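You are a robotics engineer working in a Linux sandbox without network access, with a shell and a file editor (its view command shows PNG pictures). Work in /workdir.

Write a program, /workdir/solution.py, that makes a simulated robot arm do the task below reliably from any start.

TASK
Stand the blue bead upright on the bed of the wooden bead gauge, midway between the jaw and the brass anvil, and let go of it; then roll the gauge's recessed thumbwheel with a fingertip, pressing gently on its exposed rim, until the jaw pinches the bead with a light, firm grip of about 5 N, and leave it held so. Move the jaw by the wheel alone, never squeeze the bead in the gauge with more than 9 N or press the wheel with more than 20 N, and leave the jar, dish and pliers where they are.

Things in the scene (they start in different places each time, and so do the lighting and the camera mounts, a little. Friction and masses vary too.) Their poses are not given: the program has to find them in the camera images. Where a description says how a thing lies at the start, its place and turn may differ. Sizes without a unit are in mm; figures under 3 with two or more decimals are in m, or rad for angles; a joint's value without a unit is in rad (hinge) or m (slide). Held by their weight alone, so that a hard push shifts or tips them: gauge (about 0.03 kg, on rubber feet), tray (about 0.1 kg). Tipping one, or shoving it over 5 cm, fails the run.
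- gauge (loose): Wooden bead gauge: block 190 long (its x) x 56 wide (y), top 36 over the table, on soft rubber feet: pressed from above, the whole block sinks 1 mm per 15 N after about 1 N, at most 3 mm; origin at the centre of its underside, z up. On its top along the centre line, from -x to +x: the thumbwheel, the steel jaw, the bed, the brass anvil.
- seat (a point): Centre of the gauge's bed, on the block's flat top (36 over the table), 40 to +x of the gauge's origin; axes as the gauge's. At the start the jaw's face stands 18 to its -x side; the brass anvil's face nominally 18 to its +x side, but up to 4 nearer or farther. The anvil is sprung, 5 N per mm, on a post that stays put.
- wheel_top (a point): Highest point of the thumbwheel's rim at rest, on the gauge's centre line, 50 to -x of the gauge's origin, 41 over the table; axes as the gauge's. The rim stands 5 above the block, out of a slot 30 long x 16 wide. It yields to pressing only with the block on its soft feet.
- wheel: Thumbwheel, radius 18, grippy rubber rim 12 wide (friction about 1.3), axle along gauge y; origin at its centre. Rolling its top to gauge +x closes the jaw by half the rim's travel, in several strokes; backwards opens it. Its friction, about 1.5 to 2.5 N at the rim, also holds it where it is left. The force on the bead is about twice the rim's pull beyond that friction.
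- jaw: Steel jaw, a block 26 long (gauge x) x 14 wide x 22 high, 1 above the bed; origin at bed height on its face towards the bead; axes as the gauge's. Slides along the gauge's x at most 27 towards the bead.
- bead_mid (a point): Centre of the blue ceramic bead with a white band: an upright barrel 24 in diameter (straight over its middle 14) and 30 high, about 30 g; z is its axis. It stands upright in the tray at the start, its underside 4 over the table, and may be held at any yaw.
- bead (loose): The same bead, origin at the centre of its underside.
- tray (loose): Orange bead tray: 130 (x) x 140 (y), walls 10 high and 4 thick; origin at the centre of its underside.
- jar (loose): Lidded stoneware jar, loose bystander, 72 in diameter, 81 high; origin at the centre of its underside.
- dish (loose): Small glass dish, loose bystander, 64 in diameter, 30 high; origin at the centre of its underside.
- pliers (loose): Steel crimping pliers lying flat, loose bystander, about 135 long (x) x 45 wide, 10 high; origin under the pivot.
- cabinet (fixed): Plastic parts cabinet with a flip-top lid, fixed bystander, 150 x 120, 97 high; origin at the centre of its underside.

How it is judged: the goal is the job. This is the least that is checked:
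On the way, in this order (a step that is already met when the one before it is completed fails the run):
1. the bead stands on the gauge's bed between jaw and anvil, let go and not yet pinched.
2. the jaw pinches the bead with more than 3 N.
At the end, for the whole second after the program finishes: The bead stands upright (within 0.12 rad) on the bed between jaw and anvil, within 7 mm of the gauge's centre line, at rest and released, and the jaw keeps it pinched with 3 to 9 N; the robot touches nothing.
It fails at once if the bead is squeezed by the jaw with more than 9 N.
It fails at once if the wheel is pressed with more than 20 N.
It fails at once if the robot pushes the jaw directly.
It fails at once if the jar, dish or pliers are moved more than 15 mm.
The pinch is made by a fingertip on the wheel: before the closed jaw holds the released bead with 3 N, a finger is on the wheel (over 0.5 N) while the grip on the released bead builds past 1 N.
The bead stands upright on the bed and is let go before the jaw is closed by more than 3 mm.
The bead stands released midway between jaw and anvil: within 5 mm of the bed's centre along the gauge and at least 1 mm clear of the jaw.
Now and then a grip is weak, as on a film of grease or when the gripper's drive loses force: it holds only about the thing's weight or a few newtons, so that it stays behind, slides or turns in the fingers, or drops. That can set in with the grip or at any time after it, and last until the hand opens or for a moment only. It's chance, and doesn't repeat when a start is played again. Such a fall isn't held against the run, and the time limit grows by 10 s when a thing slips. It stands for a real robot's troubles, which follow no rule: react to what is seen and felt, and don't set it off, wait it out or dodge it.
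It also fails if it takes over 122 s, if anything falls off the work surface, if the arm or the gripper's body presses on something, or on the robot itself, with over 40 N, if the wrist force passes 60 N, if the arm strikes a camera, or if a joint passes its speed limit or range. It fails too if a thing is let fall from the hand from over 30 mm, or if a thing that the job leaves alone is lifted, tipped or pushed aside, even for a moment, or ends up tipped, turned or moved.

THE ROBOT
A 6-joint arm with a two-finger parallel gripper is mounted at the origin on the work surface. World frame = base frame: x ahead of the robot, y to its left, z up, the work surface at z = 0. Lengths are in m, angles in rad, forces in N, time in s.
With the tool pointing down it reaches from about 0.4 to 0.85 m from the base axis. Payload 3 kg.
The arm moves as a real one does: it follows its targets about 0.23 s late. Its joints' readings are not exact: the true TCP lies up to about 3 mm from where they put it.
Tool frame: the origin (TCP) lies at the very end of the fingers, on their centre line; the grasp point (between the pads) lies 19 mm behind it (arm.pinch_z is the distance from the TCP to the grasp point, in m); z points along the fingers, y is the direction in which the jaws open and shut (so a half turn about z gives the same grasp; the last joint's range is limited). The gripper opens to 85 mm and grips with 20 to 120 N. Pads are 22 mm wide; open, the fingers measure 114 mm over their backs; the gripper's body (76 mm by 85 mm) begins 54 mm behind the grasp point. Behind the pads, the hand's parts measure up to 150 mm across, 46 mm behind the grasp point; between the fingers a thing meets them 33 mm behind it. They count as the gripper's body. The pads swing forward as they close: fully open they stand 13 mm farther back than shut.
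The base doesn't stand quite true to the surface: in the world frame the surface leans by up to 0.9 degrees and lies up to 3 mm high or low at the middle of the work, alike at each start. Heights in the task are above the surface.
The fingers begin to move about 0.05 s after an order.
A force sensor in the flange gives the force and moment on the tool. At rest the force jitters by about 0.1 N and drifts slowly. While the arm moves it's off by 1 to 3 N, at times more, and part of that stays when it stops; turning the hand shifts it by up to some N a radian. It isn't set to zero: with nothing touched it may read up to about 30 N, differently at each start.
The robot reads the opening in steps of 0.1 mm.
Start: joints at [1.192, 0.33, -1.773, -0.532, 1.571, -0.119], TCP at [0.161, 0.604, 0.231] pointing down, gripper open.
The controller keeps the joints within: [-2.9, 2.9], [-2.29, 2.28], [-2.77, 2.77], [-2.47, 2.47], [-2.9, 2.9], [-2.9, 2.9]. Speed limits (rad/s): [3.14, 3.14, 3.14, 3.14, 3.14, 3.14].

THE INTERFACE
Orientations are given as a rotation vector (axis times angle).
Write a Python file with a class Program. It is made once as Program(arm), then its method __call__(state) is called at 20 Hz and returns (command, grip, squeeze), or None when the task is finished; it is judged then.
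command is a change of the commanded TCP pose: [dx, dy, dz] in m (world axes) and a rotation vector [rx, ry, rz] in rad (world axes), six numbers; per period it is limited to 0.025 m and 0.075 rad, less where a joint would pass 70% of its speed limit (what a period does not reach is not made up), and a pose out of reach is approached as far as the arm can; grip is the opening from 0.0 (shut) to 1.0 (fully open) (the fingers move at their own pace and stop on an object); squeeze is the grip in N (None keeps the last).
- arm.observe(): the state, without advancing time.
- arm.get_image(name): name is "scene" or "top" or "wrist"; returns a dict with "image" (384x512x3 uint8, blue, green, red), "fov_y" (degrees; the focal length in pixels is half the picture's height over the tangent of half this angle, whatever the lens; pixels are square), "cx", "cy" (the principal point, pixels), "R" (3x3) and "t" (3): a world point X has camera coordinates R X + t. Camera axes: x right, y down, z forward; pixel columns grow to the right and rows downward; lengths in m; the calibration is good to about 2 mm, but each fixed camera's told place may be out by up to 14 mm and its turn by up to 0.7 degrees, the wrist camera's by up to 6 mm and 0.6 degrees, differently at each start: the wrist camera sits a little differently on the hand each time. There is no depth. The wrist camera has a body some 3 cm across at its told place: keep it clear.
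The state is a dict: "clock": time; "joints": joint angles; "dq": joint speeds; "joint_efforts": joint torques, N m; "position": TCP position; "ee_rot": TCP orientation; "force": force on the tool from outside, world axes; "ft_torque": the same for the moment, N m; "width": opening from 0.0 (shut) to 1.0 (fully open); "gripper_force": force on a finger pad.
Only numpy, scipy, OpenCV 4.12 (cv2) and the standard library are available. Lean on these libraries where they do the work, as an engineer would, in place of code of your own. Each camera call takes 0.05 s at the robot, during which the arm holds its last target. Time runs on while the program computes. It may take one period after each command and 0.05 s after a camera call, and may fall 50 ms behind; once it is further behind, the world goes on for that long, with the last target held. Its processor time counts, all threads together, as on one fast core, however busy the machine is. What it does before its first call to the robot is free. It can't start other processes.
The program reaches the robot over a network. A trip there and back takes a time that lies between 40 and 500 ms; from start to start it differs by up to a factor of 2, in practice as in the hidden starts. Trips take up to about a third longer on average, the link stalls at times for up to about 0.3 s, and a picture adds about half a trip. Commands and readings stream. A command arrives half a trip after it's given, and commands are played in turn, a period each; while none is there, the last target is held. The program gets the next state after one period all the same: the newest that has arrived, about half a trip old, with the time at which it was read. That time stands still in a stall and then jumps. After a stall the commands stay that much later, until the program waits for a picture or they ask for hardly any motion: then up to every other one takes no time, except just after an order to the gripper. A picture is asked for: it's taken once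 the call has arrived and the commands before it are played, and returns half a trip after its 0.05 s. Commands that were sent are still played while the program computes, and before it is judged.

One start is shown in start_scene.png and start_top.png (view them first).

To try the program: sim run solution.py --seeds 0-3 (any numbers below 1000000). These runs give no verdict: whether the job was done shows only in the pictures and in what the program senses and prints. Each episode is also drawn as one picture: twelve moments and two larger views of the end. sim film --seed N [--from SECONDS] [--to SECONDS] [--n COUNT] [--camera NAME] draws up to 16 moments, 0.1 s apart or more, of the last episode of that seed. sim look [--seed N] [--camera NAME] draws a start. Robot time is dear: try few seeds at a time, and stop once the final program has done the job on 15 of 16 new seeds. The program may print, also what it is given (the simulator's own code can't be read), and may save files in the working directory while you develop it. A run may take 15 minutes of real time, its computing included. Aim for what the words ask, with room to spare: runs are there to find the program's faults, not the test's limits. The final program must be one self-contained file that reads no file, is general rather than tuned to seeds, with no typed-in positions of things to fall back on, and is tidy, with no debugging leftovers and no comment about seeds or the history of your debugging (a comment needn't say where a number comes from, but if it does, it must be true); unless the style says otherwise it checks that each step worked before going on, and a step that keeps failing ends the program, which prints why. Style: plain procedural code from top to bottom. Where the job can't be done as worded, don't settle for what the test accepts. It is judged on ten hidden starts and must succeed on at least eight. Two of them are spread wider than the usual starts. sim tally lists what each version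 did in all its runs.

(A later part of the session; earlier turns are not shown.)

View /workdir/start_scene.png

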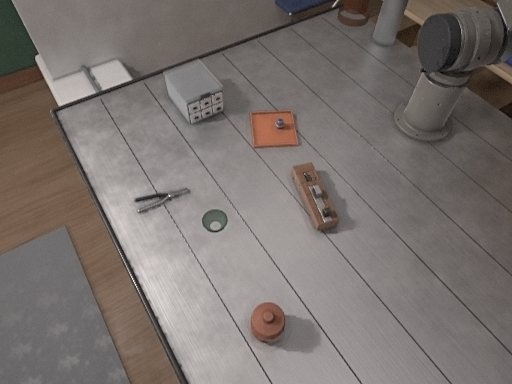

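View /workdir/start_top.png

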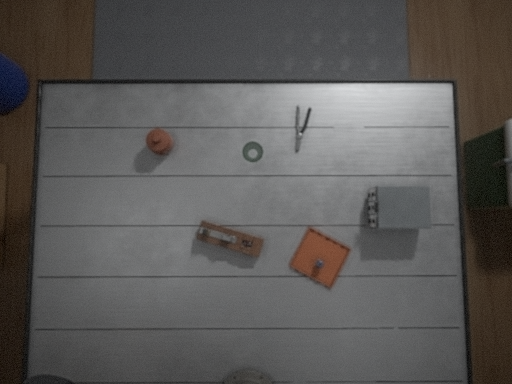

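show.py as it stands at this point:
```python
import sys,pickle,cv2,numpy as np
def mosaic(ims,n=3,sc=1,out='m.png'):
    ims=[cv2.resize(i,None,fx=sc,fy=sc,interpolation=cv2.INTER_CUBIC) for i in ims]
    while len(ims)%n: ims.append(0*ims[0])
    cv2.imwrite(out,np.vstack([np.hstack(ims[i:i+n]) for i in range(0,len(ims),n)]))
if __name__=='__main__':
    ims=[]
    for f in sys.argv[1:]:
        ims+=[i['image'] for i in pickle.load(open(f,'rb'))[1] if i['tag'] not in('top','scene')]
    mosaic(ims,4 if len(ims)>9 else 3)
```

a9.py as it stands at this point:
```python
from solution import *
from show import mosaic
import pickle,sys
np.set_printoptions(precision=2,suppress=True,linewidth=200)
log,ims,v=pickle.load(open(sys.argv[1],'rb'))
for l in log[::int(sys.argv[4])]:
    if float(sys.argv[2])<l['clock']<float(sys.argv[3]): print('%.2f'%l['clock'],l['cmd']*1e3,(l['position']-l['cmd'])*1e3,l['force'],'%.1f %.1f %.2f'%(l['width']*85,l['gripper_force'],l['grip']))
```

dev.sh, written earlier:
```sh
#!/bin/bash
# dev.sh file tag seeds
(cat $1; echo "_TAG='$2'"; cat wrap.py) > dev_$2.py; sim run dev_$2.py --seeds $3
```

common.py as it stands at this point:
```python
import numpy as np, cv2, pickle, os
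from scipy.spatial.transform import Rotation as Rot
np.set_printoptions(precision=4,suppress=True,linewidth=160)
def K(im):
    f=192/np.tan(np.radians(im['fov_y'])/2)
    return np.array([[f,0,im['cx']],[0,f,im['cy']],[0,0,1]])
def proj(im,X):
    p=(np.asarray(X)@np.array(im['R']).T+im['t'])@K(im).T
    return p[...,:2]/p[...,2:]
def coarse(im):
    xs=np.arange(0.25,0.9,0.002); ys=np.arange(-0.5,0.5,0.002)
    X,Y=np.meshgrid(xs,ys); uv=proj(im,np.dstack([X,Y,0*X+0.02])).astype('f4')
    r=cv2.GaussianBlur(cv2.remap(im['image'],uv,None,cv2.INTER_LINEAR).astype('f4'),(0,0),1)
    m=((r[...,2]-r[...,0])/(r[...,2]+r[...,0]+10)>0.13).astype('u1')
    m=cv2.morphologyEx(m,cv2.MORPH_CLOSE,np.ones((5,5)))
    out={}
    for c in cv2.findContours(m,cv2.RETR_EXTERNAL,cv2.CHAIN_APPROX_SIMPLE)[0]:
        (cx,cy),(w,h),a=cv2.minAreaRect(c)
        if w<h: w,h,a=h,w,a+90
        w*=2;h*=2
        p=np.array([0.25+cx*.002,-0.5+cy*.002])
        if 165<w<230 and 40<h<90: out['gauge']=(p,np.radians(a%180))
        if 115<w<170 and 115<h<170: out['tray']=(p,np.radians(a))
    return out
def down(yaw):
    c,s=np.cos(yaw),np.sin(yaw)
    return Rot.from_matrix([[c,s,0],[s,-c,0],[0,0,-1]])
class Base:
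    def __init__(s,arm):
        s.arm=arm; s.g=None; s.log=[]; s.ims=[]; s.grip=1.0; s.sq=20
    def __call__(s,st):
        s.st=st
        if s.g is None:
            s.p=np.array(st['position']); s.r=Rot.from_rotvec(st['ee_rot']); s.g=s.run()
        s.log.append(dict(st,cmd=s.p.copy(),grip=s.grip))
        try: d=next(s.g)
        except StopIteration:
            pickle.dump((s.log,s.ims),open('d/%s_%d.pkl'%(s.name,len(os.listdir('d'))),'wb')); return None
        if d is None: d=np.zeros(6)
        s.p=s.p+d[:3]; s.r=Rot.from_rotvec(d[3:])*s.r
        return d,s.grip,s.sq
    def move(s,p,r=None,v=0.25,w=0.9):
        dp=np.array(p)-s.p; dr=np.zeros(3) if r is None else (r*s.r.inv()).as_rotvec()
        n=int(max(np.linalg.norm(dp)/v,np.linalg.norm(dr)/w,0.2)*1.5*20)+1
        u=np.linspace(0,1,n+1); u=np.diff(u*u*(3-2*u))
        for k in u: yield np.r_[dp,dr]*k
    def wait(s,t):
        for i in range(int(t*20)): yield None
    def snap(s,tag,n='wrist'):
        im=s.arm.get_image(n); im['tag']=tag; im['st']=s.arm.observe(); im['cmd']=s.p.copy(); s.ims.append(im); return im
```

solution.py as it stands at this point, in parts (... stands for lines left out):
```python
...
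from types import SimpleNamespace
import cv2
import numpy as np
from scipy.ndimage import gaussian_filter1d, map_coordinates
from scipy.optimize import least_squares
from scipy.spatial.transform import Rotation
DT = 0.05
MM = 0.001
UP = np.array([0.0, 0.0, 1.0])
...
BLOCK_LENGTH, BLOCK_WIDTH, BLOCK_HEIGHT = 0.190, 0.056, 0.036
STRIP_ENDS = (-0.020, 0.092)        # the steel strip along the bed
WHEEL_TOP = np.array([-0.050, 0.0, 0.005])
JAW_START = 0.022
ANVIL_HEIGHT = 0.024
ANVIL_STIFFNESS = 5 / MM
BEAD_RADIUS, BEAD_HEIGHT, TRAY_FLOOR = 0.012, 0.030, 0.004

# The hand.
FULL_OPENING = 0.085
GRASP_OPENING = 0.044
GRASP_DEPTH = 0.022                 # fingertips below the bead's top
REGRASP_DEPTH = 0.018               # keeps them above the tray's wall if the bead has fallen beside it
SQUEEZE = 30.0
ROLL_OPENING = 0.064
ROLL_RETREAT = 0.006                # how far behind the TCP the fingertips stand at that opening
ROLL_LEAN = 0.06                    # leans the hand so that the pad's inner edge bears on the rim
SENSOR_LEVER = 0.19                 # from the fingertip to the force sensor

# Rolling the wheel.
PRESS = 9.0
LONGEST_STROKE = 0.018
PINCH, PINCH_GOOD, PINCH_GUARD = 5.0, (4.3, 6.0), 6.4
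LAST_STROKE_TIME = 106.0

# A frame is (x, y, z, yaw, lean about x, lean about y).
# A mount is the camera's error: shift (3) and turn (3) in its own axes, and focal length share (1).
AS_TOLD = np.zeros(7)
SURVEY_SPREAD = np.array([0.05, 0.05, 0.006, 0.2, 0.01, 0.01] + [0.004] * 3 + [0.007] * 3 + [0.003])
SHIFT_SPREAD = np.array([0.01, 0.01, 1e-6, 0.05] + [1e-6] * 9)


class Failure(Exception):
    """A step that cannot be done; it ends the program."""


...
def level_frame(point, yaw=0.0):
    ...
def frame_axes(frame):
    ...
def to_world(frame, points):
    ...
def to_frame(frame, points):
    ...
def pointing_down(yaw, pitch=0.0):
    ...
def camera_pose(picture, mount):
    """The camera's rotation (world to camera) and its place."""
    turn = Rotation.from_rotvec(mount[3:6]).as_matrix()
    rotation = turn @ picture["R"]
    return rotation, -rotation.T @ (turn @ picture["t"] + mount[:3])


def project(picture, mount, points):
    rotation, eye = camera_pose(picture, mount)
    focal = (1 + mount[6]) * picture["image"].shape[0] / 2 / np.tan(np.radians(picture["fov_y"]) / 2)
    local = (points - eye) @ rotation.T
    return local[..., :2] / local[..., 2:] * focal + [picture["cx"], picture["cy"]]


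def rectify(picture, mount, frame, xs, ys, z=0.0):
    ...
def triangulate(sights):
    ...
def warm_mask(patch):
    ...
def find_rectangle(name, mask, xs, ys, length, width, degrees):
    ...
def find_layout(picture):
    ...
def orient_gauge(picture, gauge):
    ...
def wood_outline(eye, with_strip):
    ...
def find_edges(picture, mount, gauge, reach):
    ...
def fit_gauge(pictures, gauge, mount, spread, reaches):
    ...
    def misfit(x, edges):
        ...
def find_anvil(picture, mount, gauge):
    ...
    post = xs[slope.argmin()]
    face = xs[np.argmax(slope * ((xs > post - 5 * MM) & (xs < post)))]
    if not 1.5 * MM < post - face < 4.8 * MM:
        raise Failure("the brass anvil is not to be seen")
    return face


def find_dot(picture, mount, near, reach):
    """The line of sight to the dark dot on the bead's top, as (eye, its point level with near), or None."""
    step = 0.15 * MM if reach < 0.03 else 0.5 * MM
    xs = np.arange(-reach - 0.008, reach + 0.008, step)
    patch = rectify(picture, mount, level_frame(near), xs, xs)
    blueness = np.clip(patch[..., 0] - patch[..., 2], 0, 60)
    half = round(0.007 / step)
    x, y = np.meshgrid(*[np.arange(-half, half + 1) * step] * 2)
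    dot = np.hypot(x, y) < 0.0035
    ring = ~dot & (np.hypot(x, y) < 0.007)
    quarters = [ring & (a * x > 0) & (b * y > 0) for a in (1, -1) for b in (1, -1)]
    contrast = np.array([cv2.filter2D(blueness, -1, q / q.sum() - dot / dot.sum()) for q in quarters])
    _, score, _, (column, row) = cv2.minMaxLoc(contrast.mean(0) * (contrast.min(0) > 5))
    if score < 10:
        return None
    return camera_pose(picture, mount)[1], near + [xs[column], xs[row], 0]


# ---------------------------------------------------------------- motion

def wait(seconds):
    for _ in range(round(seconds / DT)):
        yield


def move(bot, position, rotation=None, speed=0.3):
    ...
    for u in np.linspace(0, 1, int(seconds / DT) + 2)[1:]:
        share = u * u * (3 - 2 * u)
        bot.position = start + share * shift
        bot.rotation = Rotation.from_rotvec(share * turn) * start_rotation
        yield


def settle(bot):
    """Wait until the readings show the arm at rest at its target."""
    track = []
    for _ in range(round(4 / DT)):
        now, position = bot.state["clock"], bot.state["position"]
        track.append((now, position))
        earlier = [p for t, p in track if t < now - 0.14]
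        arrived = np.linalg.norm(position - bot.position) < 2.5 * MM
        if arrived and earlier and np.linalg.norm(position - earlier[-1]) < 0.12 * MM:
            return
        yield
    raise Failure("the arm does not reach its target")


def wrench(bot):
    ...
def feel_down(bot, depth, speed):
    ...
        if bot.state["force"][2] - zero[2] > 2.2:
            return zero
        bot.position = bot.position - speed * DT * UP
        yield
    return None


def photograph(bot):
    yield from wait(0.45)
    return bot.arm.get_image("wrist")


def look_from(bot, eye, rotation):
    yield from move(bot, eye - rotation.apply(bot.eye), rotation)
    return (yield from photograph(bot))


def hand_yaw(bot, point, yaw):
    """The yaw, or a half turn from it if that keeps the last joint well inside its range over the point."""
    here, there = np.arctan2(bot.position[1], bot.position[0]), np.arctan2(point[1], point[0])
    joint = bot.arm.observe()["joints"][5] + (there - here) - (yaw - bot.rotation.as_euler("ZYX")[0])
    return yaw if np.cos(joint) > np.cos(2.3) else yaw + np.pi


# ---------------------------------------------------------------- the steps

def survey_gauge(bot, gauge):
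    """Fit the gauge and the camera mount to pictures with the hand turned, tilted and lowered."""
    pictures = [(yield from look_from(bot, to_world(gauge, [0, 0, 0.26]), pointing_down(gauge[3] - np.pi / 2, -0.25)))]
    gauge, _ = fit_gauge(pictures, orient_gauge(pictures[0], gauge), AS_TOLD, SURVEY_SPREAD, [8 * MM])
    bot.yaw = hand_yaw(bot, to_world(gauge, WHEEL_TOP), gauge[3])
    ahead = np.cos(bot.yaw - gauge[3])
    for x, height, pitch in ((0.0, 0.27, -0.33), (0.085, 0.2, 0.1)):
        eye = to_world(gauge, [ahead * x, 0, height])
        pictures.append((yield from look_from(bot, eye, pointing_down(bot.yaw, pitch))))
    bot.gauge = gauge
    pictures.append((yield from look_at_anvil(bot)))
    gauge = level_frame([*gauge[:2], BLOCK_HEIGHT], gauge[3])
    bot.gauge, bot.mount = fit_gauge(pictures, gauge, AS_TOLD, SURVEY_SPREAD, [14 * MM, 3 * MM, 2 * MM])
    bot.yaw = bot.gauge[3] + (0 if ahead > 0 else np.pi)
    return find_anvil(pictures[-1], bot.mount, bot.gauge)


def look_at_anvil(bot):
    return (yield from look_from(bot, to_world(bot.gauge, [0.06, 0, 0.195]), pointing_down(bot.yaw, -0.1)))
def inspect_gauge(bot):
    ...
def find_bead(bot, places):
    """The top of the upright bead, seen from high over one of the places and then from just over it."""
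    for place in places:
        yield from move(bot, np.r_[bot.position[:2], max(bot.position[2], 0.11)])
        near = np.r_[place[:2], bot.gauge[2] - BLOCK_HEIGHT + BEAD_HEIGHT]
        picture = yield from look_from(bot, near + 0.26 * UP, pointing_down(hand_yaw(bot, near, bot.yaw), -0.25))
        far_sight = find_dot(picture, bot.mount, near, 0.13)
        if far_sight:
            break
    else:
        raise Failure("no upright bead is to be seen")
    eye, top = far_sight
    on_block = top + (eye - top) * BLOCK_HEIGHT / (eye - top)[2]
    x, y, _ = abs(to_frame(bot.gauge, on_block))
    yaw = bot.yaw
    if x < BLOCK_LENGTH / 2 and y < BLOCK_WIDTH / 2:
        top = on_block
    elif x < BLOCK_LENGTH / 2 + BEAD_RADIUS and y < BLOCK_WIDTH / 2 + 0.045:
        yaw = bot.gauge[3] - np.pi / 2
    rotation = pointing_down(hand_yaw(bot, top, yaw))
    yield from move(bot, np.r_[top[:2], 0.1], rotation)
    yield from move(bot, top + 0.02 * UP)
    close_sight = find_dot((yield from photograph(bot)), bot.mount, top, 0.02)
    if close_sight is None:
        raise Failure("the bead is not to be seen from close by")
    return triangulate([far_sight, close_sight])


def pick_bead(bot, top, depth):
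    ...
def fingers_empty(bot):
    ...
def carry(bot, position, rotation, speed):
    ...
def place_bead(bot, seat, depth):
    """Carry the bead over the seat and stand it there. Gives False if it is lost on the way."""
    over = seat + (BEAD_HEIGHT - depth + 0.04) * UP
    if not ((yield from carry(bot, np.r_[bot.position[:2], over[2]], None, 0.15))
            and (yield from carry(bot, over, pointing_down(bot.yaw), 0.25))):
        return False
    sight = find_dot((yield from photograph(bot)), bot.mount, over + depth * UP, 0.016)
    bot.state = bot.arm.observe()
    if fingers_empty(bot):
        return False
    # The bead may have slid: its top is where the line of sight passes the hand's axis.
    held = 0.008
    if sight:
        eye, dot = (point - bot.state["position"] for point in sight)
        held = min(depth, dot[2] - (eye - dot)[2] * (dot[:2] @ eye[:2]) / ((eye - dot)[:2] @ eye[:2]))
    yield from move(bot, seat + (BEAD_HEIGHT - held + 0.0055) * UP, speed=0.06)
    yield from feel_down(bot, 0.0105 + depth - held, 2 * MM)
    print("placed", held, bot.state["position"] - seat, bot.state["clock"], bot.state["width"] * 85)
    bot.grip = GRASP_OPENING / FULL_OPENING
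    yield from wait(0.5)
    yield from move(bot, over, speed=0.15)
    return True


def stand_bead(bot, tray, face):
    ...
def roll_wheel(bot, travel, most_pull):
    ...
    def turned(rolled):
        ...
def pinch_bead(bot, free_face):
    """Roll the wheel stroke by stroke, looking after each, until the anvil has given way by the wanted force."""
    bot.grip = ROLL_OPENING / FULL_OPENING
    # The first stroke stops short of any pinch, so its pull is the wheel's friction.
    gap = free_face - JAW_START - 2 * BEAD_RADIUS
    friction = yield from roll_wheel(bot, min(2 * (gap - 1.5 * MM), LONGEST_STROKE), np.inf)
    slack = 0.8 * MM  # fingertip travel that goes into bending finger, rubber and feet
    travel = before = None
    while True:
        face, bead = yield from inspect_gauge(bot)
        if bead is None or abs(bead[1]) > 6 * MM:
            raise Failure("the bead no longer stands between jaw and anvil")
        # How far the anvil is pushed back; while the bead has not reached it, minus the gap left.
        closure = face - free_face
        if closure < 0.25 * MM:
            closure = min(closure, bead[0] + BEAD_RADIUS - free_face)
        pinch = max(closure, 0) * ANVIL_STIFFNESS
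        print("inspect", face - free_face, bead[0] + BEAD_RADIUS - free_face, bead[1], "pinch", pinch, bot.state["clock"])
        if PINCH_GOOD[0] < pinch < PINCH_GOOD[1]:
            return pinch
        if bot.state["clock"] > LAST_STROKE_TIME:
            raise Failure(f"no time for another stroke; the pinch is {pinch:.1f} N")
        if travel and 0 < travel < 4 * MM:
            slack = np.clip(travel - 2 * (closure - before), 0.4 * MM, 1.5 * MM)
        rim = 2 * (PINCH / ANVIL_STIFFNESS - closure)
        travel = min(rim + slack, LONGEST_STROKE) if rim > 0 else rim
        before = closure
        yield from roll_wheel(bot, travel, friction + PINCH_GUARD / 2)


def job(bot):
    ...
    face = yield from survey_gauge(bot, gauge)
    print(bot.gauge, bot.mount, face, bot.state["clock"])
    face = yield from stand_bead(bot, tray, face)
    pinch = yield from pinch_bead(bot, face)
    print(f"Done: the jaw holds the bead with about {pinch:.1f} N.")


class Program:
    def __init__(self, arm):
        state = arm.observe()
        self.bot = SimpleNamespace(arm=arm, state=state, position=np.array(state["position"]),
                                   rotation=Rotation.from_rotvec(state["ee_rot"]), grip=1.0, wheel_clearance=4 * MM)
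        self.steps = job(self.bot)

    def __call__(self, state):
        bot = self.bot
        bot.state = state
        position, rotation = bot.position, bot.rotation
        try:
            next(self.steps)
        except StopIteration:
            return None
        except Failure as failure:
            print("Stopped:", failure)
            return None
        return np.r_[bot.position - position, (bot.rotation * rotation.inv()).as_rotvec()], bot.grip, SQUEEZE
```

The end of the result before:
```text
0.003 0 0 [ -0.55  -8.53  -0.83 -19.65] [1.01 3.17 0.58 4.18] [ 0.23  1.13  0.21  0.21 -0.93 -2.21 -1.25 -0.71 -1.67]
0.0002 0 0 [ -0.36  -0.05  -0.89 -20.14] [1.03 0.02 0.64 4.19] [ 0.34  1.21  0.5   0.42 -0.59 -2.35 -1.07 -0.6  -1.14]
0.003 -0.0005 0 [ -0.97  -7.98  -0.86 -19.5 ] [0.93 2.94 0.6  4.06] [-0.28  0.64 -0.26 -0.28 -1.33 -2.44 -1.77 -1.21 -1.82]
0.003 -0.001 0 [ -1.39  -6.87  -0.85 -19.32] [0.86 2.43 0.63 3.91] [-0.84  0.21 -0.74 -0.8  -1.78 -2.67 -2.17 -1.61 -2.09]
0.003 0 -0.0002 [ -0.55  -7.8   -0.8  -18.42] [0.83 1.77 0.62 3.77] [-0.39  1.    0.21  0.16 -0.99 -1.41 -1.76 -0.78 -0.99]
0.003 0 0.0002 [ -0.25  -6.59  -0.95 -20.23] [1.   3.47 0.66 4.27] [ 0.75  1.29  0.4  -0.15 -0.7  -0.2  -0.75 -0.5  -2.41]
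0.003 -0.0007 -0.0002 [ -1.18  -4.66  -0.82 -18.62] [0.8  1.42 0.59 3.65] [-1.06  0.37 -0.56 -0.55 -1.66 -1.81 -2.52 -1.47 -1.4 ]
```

```bash
cd /workdir; python3 - <<'E'
s=open('solution.py').read()
def sub(a,b,new):
    global s
    i=s.index(a); j=s.index(b,i); s=s[:i]+new+s[j:]
def rep(a,b):
    global s
    assert a in s,a; s=s.replace(a,b)
rep("shift (3) and turn (3) in its own axes, and focal length share (1).","shift (3) and turn (3) in its own axes.")
rep("np.zeros(7)","np.zeros(6)"); rep(" + [0.003])",")"); rep("[1e-6] * 9","[1e-6] * 8"); rep("(1 + mount[6]) * ",""); rep("mount[3:6]","mount[3:]")
rep("LONGEST_STROKE = 0.018","LONGEST_STROKE = 0.017"); rep("LAST_STROKE_TIME = 106.0","LAST_STROKE_TIME = 104.0")
rep("slack = 0.8 * MM","slack = 0.95 * MM"); rep("held + 0.0055","held + 0.0065"); rep("0.0105 + depth","0.0115 + depth")
rep("# The hand.\n","# The arm and the hand.\nARM_OFFSET = 0.074                  # the hand stands this far to the side of the arm's plane\n")
sub("def move(","def settle",'''def move(bot, position, rotation=None, speed=0.3, around_base=False):
    """Take the target smoothly along a straight line, or on an arc that keeps off the arm's base."""
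    start, start_rotation = bot.position, bot.rotation
    turn = np.zeros(3) if rotation is None else (rotation * start_rotation.inv()).as_rotvec()
    distance, angle = np.linalg.norm(position - start), np.linalg.norm(turn)
    seconds = max(1.5 * distance / speed, 1.5 * angle / 1.3, np.sqrt(6 * distance / 0.8), np.sqrt(angle), 0.2)
    for u in np.linspace(0, 1, int(seconds / DT) + 2)[1:]:
        share = u * u * (3 - 2 * u)
        point = start + share * (position - start)
        if around_base:
            point[:2] *= ((1 - share) * np.hypot(*start[:2]) + share * np.hypot(*position[:2])) / np.hypot(*point[:2])
        bot.position, bot.rotation = point, Rotation.from_rotvec(share * turn) * start_rotation
        yield


''')
sub("def photograph","# ---------------------------------------------------------------- the steps",'''def photograph(bot):
    """A wrist picture at rest. If the arm could not reach its target, go on from where it is."""
    yield from wait(0.45)
    picture = bot.arm.get_image("wrist")
    bot.state = bot.arm.observe()
    if np.linalg.norm(bot.state["position"] - bot.position) > 2 * MM:
        yield from wait(1.0)
        if np.linalg.norm(bot.state["position"] - bot.position) > 2 * MM:
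            print("resync", bot.state["position"] - bot.position)
            bot.position = bot.sent_position = np.array(bot.state["position"])
            bot.rotation = bot.sent_rotation = Rotation.from_rotvec(bot.state["ee_rot"])
    return picture


def look_from(bot, eye, rotation, around_base=False):
    yield from move(bot, eye - rotation.apply(bot.eye), rotation, around_base=around_base)
    return (yield from photograph(bot))


def last_joint(point, yaw):
    """The last joint's angle when the hand points down over the point with this yaw."""
    angle = np.arctan2(point[1], point[0]) - np.arcsin(ARM_OFFSET / np.hypot(*point[:2])) - yaw
    return (angle + np.pi) % (2 * np.pi) - np.pi


def reachable_yaw(bot, point):
    """The working yaw, changed as little as the last joint's range asks over the point."""
    base = bot.gauge[:3]
    joint = last_joint(base, bot.yaw) + last_joint(point, 0) - last_joint(base, 0)
    return bot.yaw + joint - np.clip(joint, -2.6, 2.6)


''')
sub("    pictures = [(yield from look_from(bot, to_world(gauge, [0, 0, 0.26])","    ahead =",'''    crosswise = pointing_down(gauge[3] - np.pi / 2, -0.12)
    pictures = [(yield from look_from(bot, to_world(gauge, [0, 0, 0.27]), crosswise, around_base=True))]
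    gauge, _ = fit_gauge(pictures, orient_gauge(pictures[0], gauge), AS_TOLD, SURVEY_SPREAD, [8 * MM])
    # The hand works along the gauge, a half turn round if the last joint would come near its limit.
    bot.yaw = gauge[3] + (0 if abs(last_joint(to_world(gauge, WHEEL_TOP), gauge[3])) < 2.4 else np.pi)
''')
rep("hand_yaw(bot, near, bot.yaw)","reachable_yaw(bot, near)")
rep("    yaw = bot.yaw\n    if x <","    yaw = reachable_yaw(bot, top)\n    if x <")
rep("        yaw = bot.gauge[3] - np.pi / 2\n    rotation = pointing_down(hand_yaw(bot, top, yaw))\n    yield from move(bot, np.r_[top[:2], 0.1], rotation)",
    "        yaw = bot.gauge[3] % np.pi - np.pi / 2  # beside the block the fingers must open along it\n    yield from move(bot, np.r_[top[:2], 0.1], pointing_down(yaw))")
rep("0.016)\n    bot.state = bot.arm.observe()\n","0.016)\n")
sub("        closure = face - free_face","        pinch = max(",'''        by_anvil, by_bead = face - free_face, bead[0] + BEAD_RADIUS - free_face
        if by_anvil < 0.25 * MM:
            closure = min(by_anvil, by_bead)
        else:
            closure = by_anvil + np.clip(by_bead - by_anvil, -0.3 * MM, 0.3 * MM) / 2
''')
s=s[:s.index("class Program")]+'''class Program:
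    def __init__(self, arm):
        state = arm.observe()
        position, rotation = np.array(state["position"]), Rotation.from_rotvec(state["ee_rot"])
        self.bot = SimpleNamespace(arm=arm, state=state, grip=1.0, position=position, rotation=rotation,
                                   sent_position=position, sent_rotation=rotation, wheel_clearance=4 * MM)
        self.steps = job(self.bot)

    def __call__(self, state):
        bot = self.bot
        bot.state = state
        try:
            next(self.steps)
        except StopIteration:
            return None
        except Failure as failure:
            print(f"Stopped: {failure}.")
            return None
        command = np.r_[bot.position - bot.sent_position, (bot.rotation * bot.sent_rotation.inv()).as_rotvec()]
        bot.sent_position, bot.sent_rotation = bot.position, bot.rotation
        return command, bot.grip, SQUEEZE
'''
open('solution.py','w').write(s)
E
cat > drop.py <<'E'

_carry = carry
_n = [0]
def carry(bot, position, rotation, speed):
    if rotation is not None: _n[0] += 1
    start = bot.position; k = None
    share = 0.25 + 0.6 * ((abs(start[0]) * 1e4) % 1)
    g = _carry(bot, position, rotation, speed)
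    while True:
        try: next(g)
        except StopIteration as e:
            if k is not None: bot.grip = 0.0
            return e.value
        if rotation is not None and _n[0] == 1:
            if k is None and np.linalg.norm(bot.position - start) > share * np.linalg.norm(position - start): k = 0; bot.grip = 26 / 85; print('DROP', share)
            elif k is not None:
                k += 1
                if k == 4: bot.grip = 0.0
        yield
def pinch_bead(bot, face):
    yield
    return 0
E
cat solution.py drop.py > t.py; ./dev.sh t.py e 8-11
```

```text
seed 8: ran (48.74 s, 0.38 s of it while the program computed)
  peaks (forces smoothed over 0.04 s; joint_speed as a share of its limit): {'wrist_N': 8.98, 'joint_speed': 0.44}
  printed:
    [ 0.4994 -0.1323  0.0345  1.78   -0.004  -0.0079] [ 0.0004  0.0018  0.001  -0.0037 -0.0071  0.012 ] 0.05535999999999974 12.55
    top [0.4814 0.1016 0.0333] 17.9917
    DROP 0.27883939124767493
    The bead slipped from the fingers.
    top [0.5314 0.0605 0.0285] 26.7583
    placed 0.008 [0.0001 0.0003 0.0092] 44.2167 25.05011709601873
    inspect 0.05519999999999975 [ 0.0387 -0.0018  0.03  ] [0.0387 0.     0.    ] 47.025
    Done: the jaw holds the bead with about 0.0 N.
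    d/r_e_3208.pkl
seed 9: ran (28.85 s, 0.42 s of it while the program computed)
  peaks (forces smoothed over 0.04 s; joint_speed as a share of its limit): {'wrist_N': 3.16, 'joint_speed': 0.45}
  printed:
    [ 0.6419  0.1171  0.0356  1.768   0.0009 -0.0009] [ 0.0041  0.0003  0.0002  0.0007 -0.0057  0.0022] 0.06157999999999949 11.8083
    top [ 0.5549 -0.142   0.0351] 17.5167
    DROP 0.586468745194179
    The bead slipped from the fingers.
    Stopped: the bead is not to be seen from close by.
    d/r_e_9528.pkl
seed 10: ran (36.95 s, 0.65 s of it while the program computed)
  peaks (forces smoothed over 0.04 s; joint_speed as a share of its limit): {'wrist_N': 3.42, 'joint_speed': 0.44}
  printed:
    [ 0.6184 -0.2425  0.0351  1.3299 -0.007   0.006 ] [-0.0008  0.0029  0.0053 -0.0014 -0.0138 -0.    ] 0.056299999999999704 12.8333
    top [0.4808 0.0464 0.0331] 18.5083
    DROP 0.29606849197862173
    The bead slipped from the fingers.
    Stopped: the bead is not to be seen from close by.
    d/r_e_8666.pkl
seed 11: ran (37.13 s, 0.61 s of it while the program computed)
  peaks (forces smoothed over 0.04 s; joint_speed as a share of its limit): {'wrist_N': 3.49, 'joint_speed': 0.45}
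  printed:
    [ 0.6067 -0.179   0.0344  1.2389 -0.0057 -0.0009] [ 0.0023  0.0042  0.004  -0.0027  0.0023  0.0008] 0.05867999999999961 13.2167
    top [0.511  0.1441 0.0321] 19.1917
    DROP 0.7495935338209165
    The bead slipped from the fingers.
    Stopped: no upright bead is to be seen.
    d/r_e_1300.pkl
seed 8 drawn, picture: /workdir/pics/film_17_8.png
seed 9 drawn, picture: /workdir/pics/film_17_9.png
seed 10 drawn, picture: /workdir/pics/film_17_10.png
seed 11 drawn, picture: /workdir/pics/film_17_11.png
4 run
```

```bash
cd /workdir; python3 -c "
from show import *
o=[]
for f in ('3208','9528','8666','1300'):
    ims=pickle.load(open('d/r_e_%s.pkl'%f,'rb'))[1][8:12]; o+=[i['image'] for i in ims]; o+=[0*o[0]]*(4-len(ims))
mosaic(o,4)"; python3 a9.py d/r_e_3208.pkl 27 46 8; python3 a9.py d/r_e_3208.pkl 19 23 3
```

View /workdir/m.png

```text
27.33 [531.45  60.49  21.43] [ 0.41  0.09 27.11] [1.85 0.44 6.72] 44.0 0.0 0.52
27.76 [531.45  60.49  10.54] [-0.05  0.11 27.97] [ 1.09 -0.13  6.92] 44.0 0.0 0.52
28.15 [531.45  60.49  10.54] [-3.11  0.7   3.51] [-0.11 -0.23  6.21] 44.0 0.0 0.00
28.57 [531.45  60.49  11.39] [-0.38  0.64 -0.33] [ 1.22 -0.62  6.63] 34.5 0.0 0.00
28.93 [531.45  60.49  55.46] [ -0.02   0.63 -44.2 ] [0.94 0.18 7.93] 25.1 29.7 0.00
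29.37 [531.21  59.56  86.26] [  1.68   1.52 -63.93] [ 1.22 -0.72  4.77] 25.1 29.6 0.00
29.76 [516.8    3.91  86.26] [ 17.08  57.14 -16.82] [ 1.8  -0.23  6.07] 25.1 29.6 0.00
30.17 [496.61 -74.08  86.26] [ 33.01 122.51   0.88] [1.69 0.11 7.06] 25.1 29.6 0.00
30.56 [491.34 -94.45  86.26] [19.2  74.86 -0.52] [ 2.28 -0.36  6.07] 25.1 29.6 0.00
31.60 [491.34 -94.45  84.52] [0.01 0.35 2.28] [1.85 0.18 6.48] 25.1 29.6 0.00
32.00 [491.34 -94.45  64.5 ] [ 0.03  0.28 22.33] [ 1.93 -0.06  6.15] 25.1 29.6 0.00
32.41 [491.34 -94.45  62.76] [ 1.05 -0.08 19.09] [ 1.68 -1.17  6.37] 25.1 29.6 0.00
32.81 [491.34 -94.45  62.76] [0.1  0.25 2.06] [ 1.96 -1.07  6.79] 25.1 29.6 0.00
33.22 [491.34 -94.45  62.76] [-0.03  0.02  0.65] [ 1.48 -0.34  6.7 ] 25.1 29.6 0.00
33.62 [491.34 -94.45  62.46] [-0.06  0.03  0.88] [ 1.53 -0.24  6.63] 25.1 29.6 0.00
34.02 [491.34 -94.45  61.66] [-0.06  0.03  1.68] [ 1.33 -0.31  6.64] 25.1 29.6 0.00
34.40 [491.34 -94.45  60.86] [-0.03  0.01  1.9 ] [1.16 0.11 7.08] 25.1 29.6 0.00
34.82 [491.34 -94.45  60.06] [ 0.06 -0.01  1.98] [1.9  0.07 6.62] 25.1 29.6 0.00
35.19 [491.34 -94.45  59.26] [0.21 0.23 2.09] [ 1.7  -0.17  6.9 ] 25.1 29.6 0.00
35.62 [491.34 -94.45  58.46] [-0.3   0.42  1.74] [ 1.77 -0.99  6.93] 25.1 29.6 0.00
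35.98 [491.34 -94.45  57.66] [-0.24  0.4   1.86] [ 1.94 -0.67  6.65] 25.1 29.6 0.00
36.39 [491.34 -94.45  56.86] [-0.18  0.37  1.86] [ 1.78 -0.7   6.78] 25.1 29.6 0.00
36.82 [491.34 -94.45  56.06] [-0.13  0.36  1.85] [ 1.82 -1.11  6.91] 25.1 29.6 0.00
37.23 [491.34 -94.45  55.26] [-0.08  0.33  1.86] [ 1.67 -1.62  7.34] 25.1 29.6 0.00
37.62 [491.34 -94.45  54.46] [-0.05  0.32  1.9 ] [ 1.67 -2.13  6.69] 25.1 29.6 0.00
38.02 [491.34 -94.45  53.66] [-0.    0.3   1.93] [ 1.1  -1.85  6.94] 25.1 29.6 0.00
38.41 [491.34 -94.45  52.86] [0.03 0.28 1.97] [ 1.56 -1.64  7.45] 25.1 29.6 0.00
38.81 [491.34 -94.45  52.06] [0.05 0.28 1.98] [ 1.86 -1.59  7.3 ] 25.1 29.6 0.00
39.20 [491.34 -94.45  51.26] [0.09 0.27 2.01] [ 1.73 -1.13  7.12] 25.1 29.6 0.00
39.59 [491.34 -94.45  50.46] [0.11 0.26 2.04] [ 1.73 -1.31  6.94] 25.1 29.6 0.00
40.02 [491.34 -94.45  49.66] [0.12 0.25 2.01] [ 1.99 -1.66  6.87] 25.1 29.6 0.00
40.42 [491.34 -94.45  48.86] [0.14 0.25 2.11] [ 1.85 -1.98  6.95] 25.1 29.6 0.00
40.81 [491.34 -94.45  48.06] [0.14 0.24 2.17] [ 2.1  -1.68  6.65] 25.1 29.6 0.00
41.21 [491.34 -94.45  47.26] [0.16 0.24 2.17] [ 1.67 -1.47  7.29] 25.1 29.6 0.00
41.62 [491.34 -94.45  46.46] [0.16 0.25 2.16] [ 2.08 -1.64  6.37] 25.1 29.6 0.00
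41.98 [491.34 -94.45  45.66] [0.16 0.24 2.22] [ 1.74 -1.57  6.67] 25.1 29.6 0.00
42.40 [491.34 -94.45  44.86] [0.15 0.24 2.19] [ 1.45 -1.94  6.95] 25.1 29.6 0.00
42.81 [491.34 -94.45  44.06] [0.14 0.25 2.16] [ 1.87 -1.92  7.12] 25.1 29.6 0.00
43.22 [491.34 -94.45  43.26] [0.13 0.25 2.14] [ 2.11 -2.17  7.36] 25.1 29.6 0.00
43.62 [491.34 -94.45  42.46] [0.11 0.25 2.13] [ 1.95 -1.94  6.98] 25.1 29.6 0.00
44.02 [491.34 -94.45  41.66] [0.09 0.26 2.1 ] [ 2.19 -1.95  7.44] 25.1 29.6 0.00
44.38 [491.34 -94.45  41.36] [0.17 0.24 1.84] [ 1.33 -0.12 10.71] 25.1 29.9 0.52
44.81 [491.34 -94.45  48.38] [ 0.15  0.26 -6.06] [1.61 0.14 7.17] 32.2 0.0 0.52
45.22 [491.34 -94.45  85.38] [ -0.09   0.35 -43.58] [ 1.23 -0.4   7.48] 44.0 0.0 0.52
45.61 [ 487.81 -120.83   82.07] [  2.95  26.9  -29.01] [ 2.26 -0.14  5.91] 44.0 0.0 0.52
19.02 [481.4  101.55  11.31] [-0.77  0.19 31.06] [ 1.75 -0.6   6.9 ] 44.0 0.0 0.52
19.18 [481.4  101.55  11.31] [-1.58  0.14 20.79] [1.04 0.12 7.4 ] 44.0 0.0 0.52
19.33 [481.4  101.55  11.31] [-2.19  0.11  9.74] [ 2.18 -0.05  6.8 ] 44.0 0.0 0.00
19.48 [481.4  101.55  11.31] [-1.06  0.17  3.48] [1.37 0.61 7.18] 44.0 0.0 0.00
19.62 [481.4  101.55  11.31] [-0.53  0.2   1.39] [1.18 1.08 7.03] 44.0 0.0 0.00
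19.77 [481.4  101.55  11.31] [-0.2   0.22  0.76] [1.05 0.16 7.07] 44.0 0.0 0.00
19.93 [481.4  101.55  18.69] [-0.04  0.23 -6.75] [ 0.5  -0.1   8.59] 23.4 4.3 0.00
20.08 [481.4  101.55  36.28] [  0.18   0.24 -24.17] [0.7  0.08 7.75] 22.4 30.2 0.00
20.23 [481.4  101.55  57.29] [  0.18   0.23 -45.18] [0.63 0.05 8.15] 22.4 30.2 0.00
20.38 [481.4  101.55  74.88] [  0.18   0.24 -62.77] [0.59 0.14 8.12] 22.4 30.2 0.00
20.53 [481.4  101.55  82.26] [  0.67   0.27 -66.57] [ 0.95 -0.35  4.67] 22.4 30.1 0.00
20.68 [481.8   93.76  82.26] [  2.39   8.17 -52.92] [2.76 0.71 5.12] 22.4 30.1 0.00
20.84 [482.85  73.1   82.26] [  2.61  28.91 -31.96] [ 1.94 -0.13  6.06] 22.4 30.1 0.00
20.97 [484.34  43.64  82.26] [  0.36  58.33 -17.37] [ 1.53 -0.55  6.52] 22.4 30.1 0.31
21.14 [486.07   9.43  82.26] [-3.13 92.44 -4.87] [ 1.88 -0.72  5.81] 22.4 30.1 0.31
21.29 [487.84 -25.46  82.26] [ -4.35 124.24   0.03] [1.73 0.77 6.55] 22.4 30.1 0.00
21.41 [489.44 -56.96  82.26] [ -5.48 143.43   0.99] [1.83 0.99 6.  ] 22.4 30.1 0.00
21.58 [490.66 -81.    82.26] [ -5.85 138.21   0.62] [ 0.03 -0.08  6.96] 26.0 0.0 0.00
21.73 [491.16 -90.89  83.04] [ -4.77 118.78  -0.29] [0.97 1.   6.18] 14.0 0.0 0.52
21.88 [491.16 -90.89  92.03] [-4.   85.42 -9.27] [1.24 0.72 7.17] 0.0 0.0 0.52
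22.03 [491.16 -90.89 104.01] [ -4.04  51.93 -20.8 ] [ 1.62 -0.4   6.2 ] 0.0 0.0 0.52
22.18 [491.16 -90.89 110.  ] [ -2.18  25.21 -25.2 ] [ 1.77 -0.6   6.4 ] 0.0 0.0 0.52
22.32 [490.3  -83.74 111.96] [ -0.18   1.98 -27.  ] [2.48 0.07 6.75] 19.5 0.0 0.52
22.48 [488.23 -66.39 116.71] [  1.08 -21.34 -30.06] [ 1.67 -0.23  5.45] 42.8 0.0 0.52
22.64 [485.67 -44.96 122.58] [  4.77 -44.78 -24.32] [ 2.33 -0.74  5.85] 44.0 0.0 0.52
22.76 [483.35 -25.56 127.89] [  7.51 -64.63 -22.69] [ 1.42 -0.78  6.91] 44.0 0.0 0.52
22.93 [482.01 -14.33 130.97] [  7.82 -73.75 -20.61] [ 1.45 -0.27  6.16] 44.0 0.0 0.52
```

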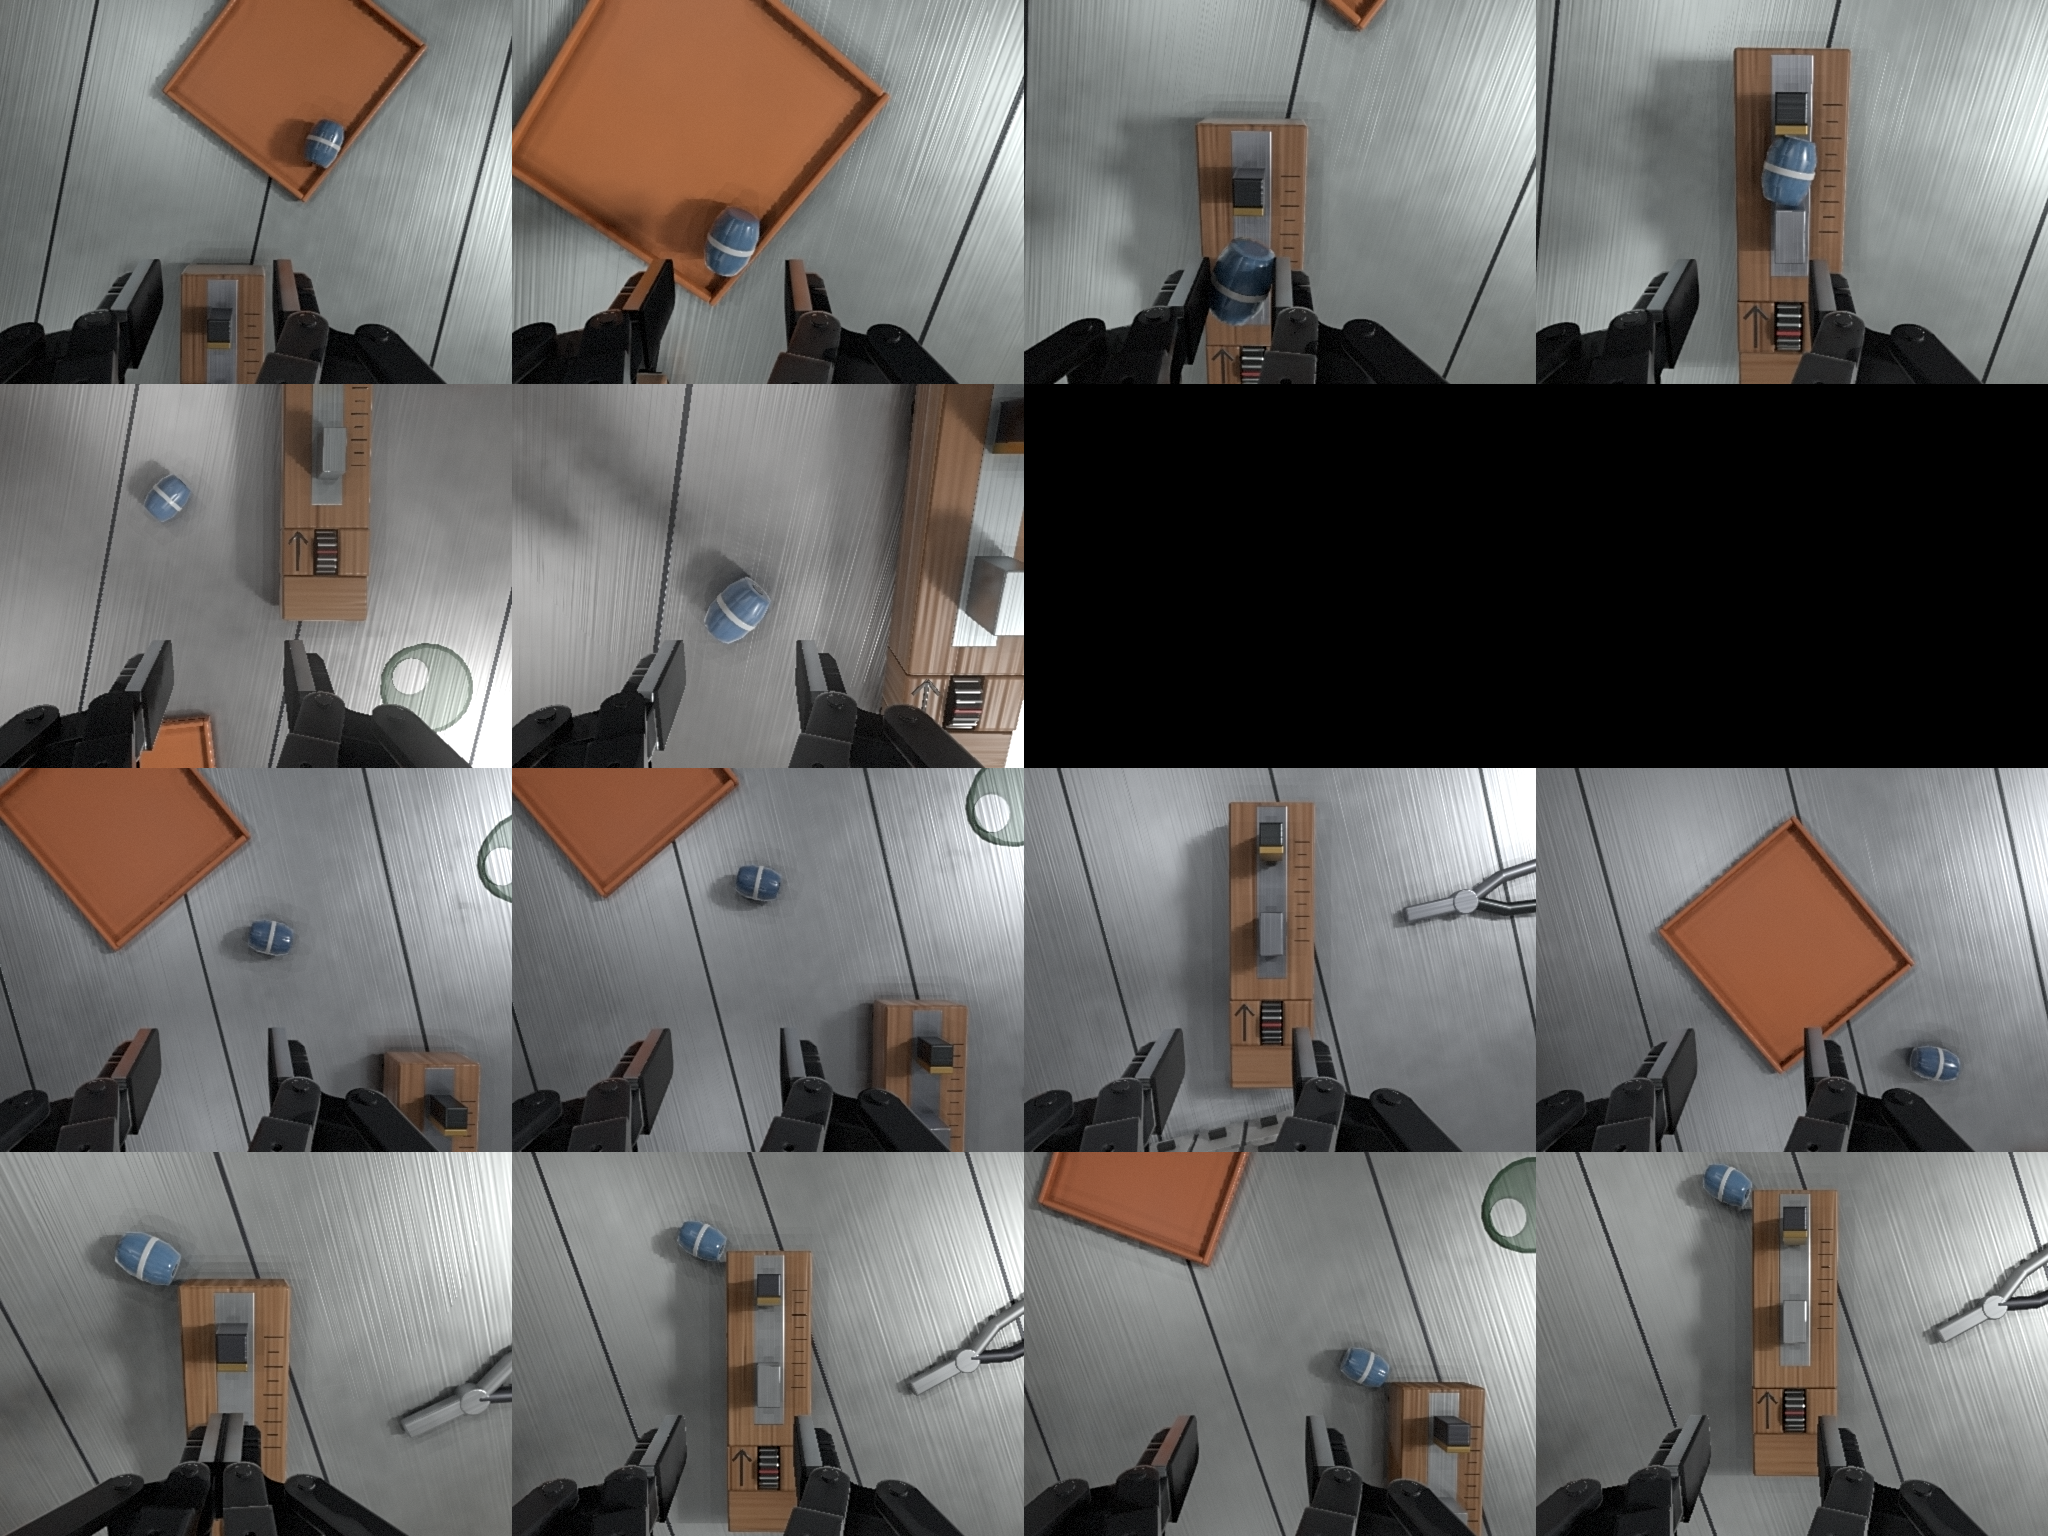

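```bash
cd /workdir; cp solution.py v3.py; python3 - <<'E'
s=open('solution.py').read()
def sub(a,b,new):
    global s
    i=s.index(a); j=s.index(b,i); s=s[:i]+new+s[j:]
def rep(a,b):
    global s
    assert a in s,a; s=s.replace(a,b)
sub("def find_dot","# ---------------------------------------------------------------- motion",'''def find_dot(picture, mount, frame, reach):
    """The dark dot on the bead's top, looked for in the frame's plane: (eye, the point in that plane), or None."""
    step = 0.15 * MM if reach < 0.03 else 0.5 * MM
    xs = np.arange(-reach - 0.008, reach + 0.008, step)
    blue, _, red = cv2.split(rectify(picture, mount, frame, xs, xs))
    blueness = np.clip(blue - red, 0, 60)
    half = round(0.007 / step)
    x, y = np.meshgrid(*[np.arange(-half, half + 1) * step] * 2)
    dot = np.hypot(x, y) < 0.0035
    ring = ~dot & (np.hypot(x, y) < 0.007)
    quarters = [ring & (a * x > 0) & (b * y > 0) for a in (1, -1) for b in (1, -1)]
    kernels = [quarter / quarter.sum() - dot / dot.sum() for quarter in quarters]
    bluer, brighter = (np.array([cv2.filter2D(channel, -1, k) for k in kernels]) for channel in (blueness, blue))
    _, score, _, (column, row) = cv2.minMaxLoc(bluer.mean(0) * (bluer.min(0) > 5) * (brighter.min(0) > 5))
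    if score < 10:
        return None
    return camera_pose(picture, mount)[1], to_world(frame, [xs[column], xs[row], 0])


def find_lying_bead(picture, mount, near, reach):
    """A bead on its side: (eye, its middle level with near), its axis' yaw and whether it is in the tray; or None."""
    step = 0.5 * MM
    xs = np.arange(-reach, reach, step)
    blue, _, red = cv2.split(cv2.GaussianBlur(rectify(picture, mount, level_frame(near), xs, xs), (0, 0), 1))
    mask = (blue - red > 16 + max(np.median(blue - red), 0)).astype(np.uint8)
    mask = cv2.morphologyEx(mask, cv2.MORPH_OPEN, np.ones((5, 5)))
    mask = cv2.morphologyEx(mask, cv2.MORPH_CLOSE, np.ones((13, 13)))
    hulls = [cv2.convexHull(c) for c in cv2.findContours(mask, cv2.RETR_EXTERNAL, cv2.CHAIN_APPROX_SIMPLE)[0]]
    blobs = [m for m in map(cv2.moments, hulls) if 250 < m["m00"] * (step / MM) ** 2 < 1100]
    if not blobs:
        return None
    blob = max(blobs, key=lambda m: m["m00"])
    middle = np.array([blob["m10"], blob["m01"]]) / blob["m00"]

    # The white band is the bright line across the blob.
    yaws, shifts, across = np.meshgrid(np.radians(np.arange(0, 180, 2)), np.arange(-12, 13), np.arange(-16, 17), indexing="ij")
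    columns = middle[0] + shifts * np.cos(yaws) - across * np.sin(yaws)
    rows = middle[1] + shifts * np.sin(yaws) + across * np.cos(yaws)
    lines = np.sort(map_coordinates(red, [rows, columns], order=1))[..., :22].mean(2)
    best = np.unravel_index(lines.argmax(), lines.shape)
    if lines.max() < 1.25 * np.median(lines):
        return None
    angles = np.linspace(0, 2 * np.pi, 60)
    around = middle[::-1, None] + 0.019 / step * np.array([np.sin(angles), np.cos(angles)])
    in_tray = np.mean(map_coordinates(red - 1.4 * blue, around, order=1) > 0) > 0.5
    return (camera_pose(picture, mount)[1], near + np.r_[xs[0] + step * middle, 0]), yaws[best][0], in_tray


''')
open('solution.py','w').write(s)
E
cat > a12.py <<'E'
from solution import *
from show import mosaic
import pickle,glob,time
np.set_printoptions(precision=3,suppress=True,linewidth=200)
out=[]
for f in sorted(glob.glob('d/r_*')):
    log,ims,v=pickle.load(open(f,'rb')); m=v['mount'][:6]; r=''
    for im in ims[6:]:
        st=im['st']; p=st['position']; z=.066 if abs(p[:2]-v['gauge'][:2]).max()<.1 and p[2]<.1 else .033
        if .2<st['width']<.3: z=p[2]+.022
        near=np.r_[(p[:2]+camera_pose(im,m)[1][:2])/2,z]
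        d=find_dot(im,m,level_frame(near),.13); l=find_lying_bead(im,m,near*[1,1,0]+(z-.018)*UP,.14)
        r+=('D' if d else '-')+('L' if l else '-')+' '
        if l and not d:
            c=l[0][1]; a=np.array([np.cos(l[1]),np.sin(l[1]),0]); uv=project(im,m,np.array([c-.02*a,c,c+.02*a])); u,w=uv[1].astype(int)
            I=cv2.resize(cv2.getRectSubPix(im['image'],(100,100),(int(u),int(w))),None,fx=3,fy=3); q=((uv-[u,w]+50)*3).astype(int)
            cv2.line(I,q[0],q[2],(0,255,255)); cv2.circle(I,q[1],3,(0,0,255),-1); cv2.putText(I,f[4:10]+str(l[2]),(5,15),0,.5,(255,255,255)); out.append(I)
    print(f,r)
mosaic(out,6)
E
python3 a12.py
```

View /workdir/m.png

```text
d/r_a_2980.pkl DL D- DL DL DL DL DL DL 
d/r_a_9530.pkl D- D- D- D- D- DL DL DL 
d/r_b_3402.pkl DL DL DL DL DL -L D- DL -- D- DL 
d/r_b_7370.pkl D- DL DL DL D- -- D- D- -- DL D- 
d/r_c_4765.pkl D- DL DL D- D- D- D- D- 
d/r_c_6892.pkl D- DL DL D- D- D- D- D- 
d/r_d_2097.pkl DL DL DL DL D- D- D- 
d/r_d_3208.pkl D- DL DL 
d/r_d_7470.pkl D- DL DL DL D- D- D- 
d/r_d_9528.pkl D- D- D- DL D- D- D- D- 
d/r_e_1300.pkl D- DL -L -L -L -L -- 
d/r_e_3208.pkl D- DL -L -L -L -L 
d/r_e_8666.pkl D- DL -L -L -- -L -L 
d/r_e_9528.pkl D- D- -L -L
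```

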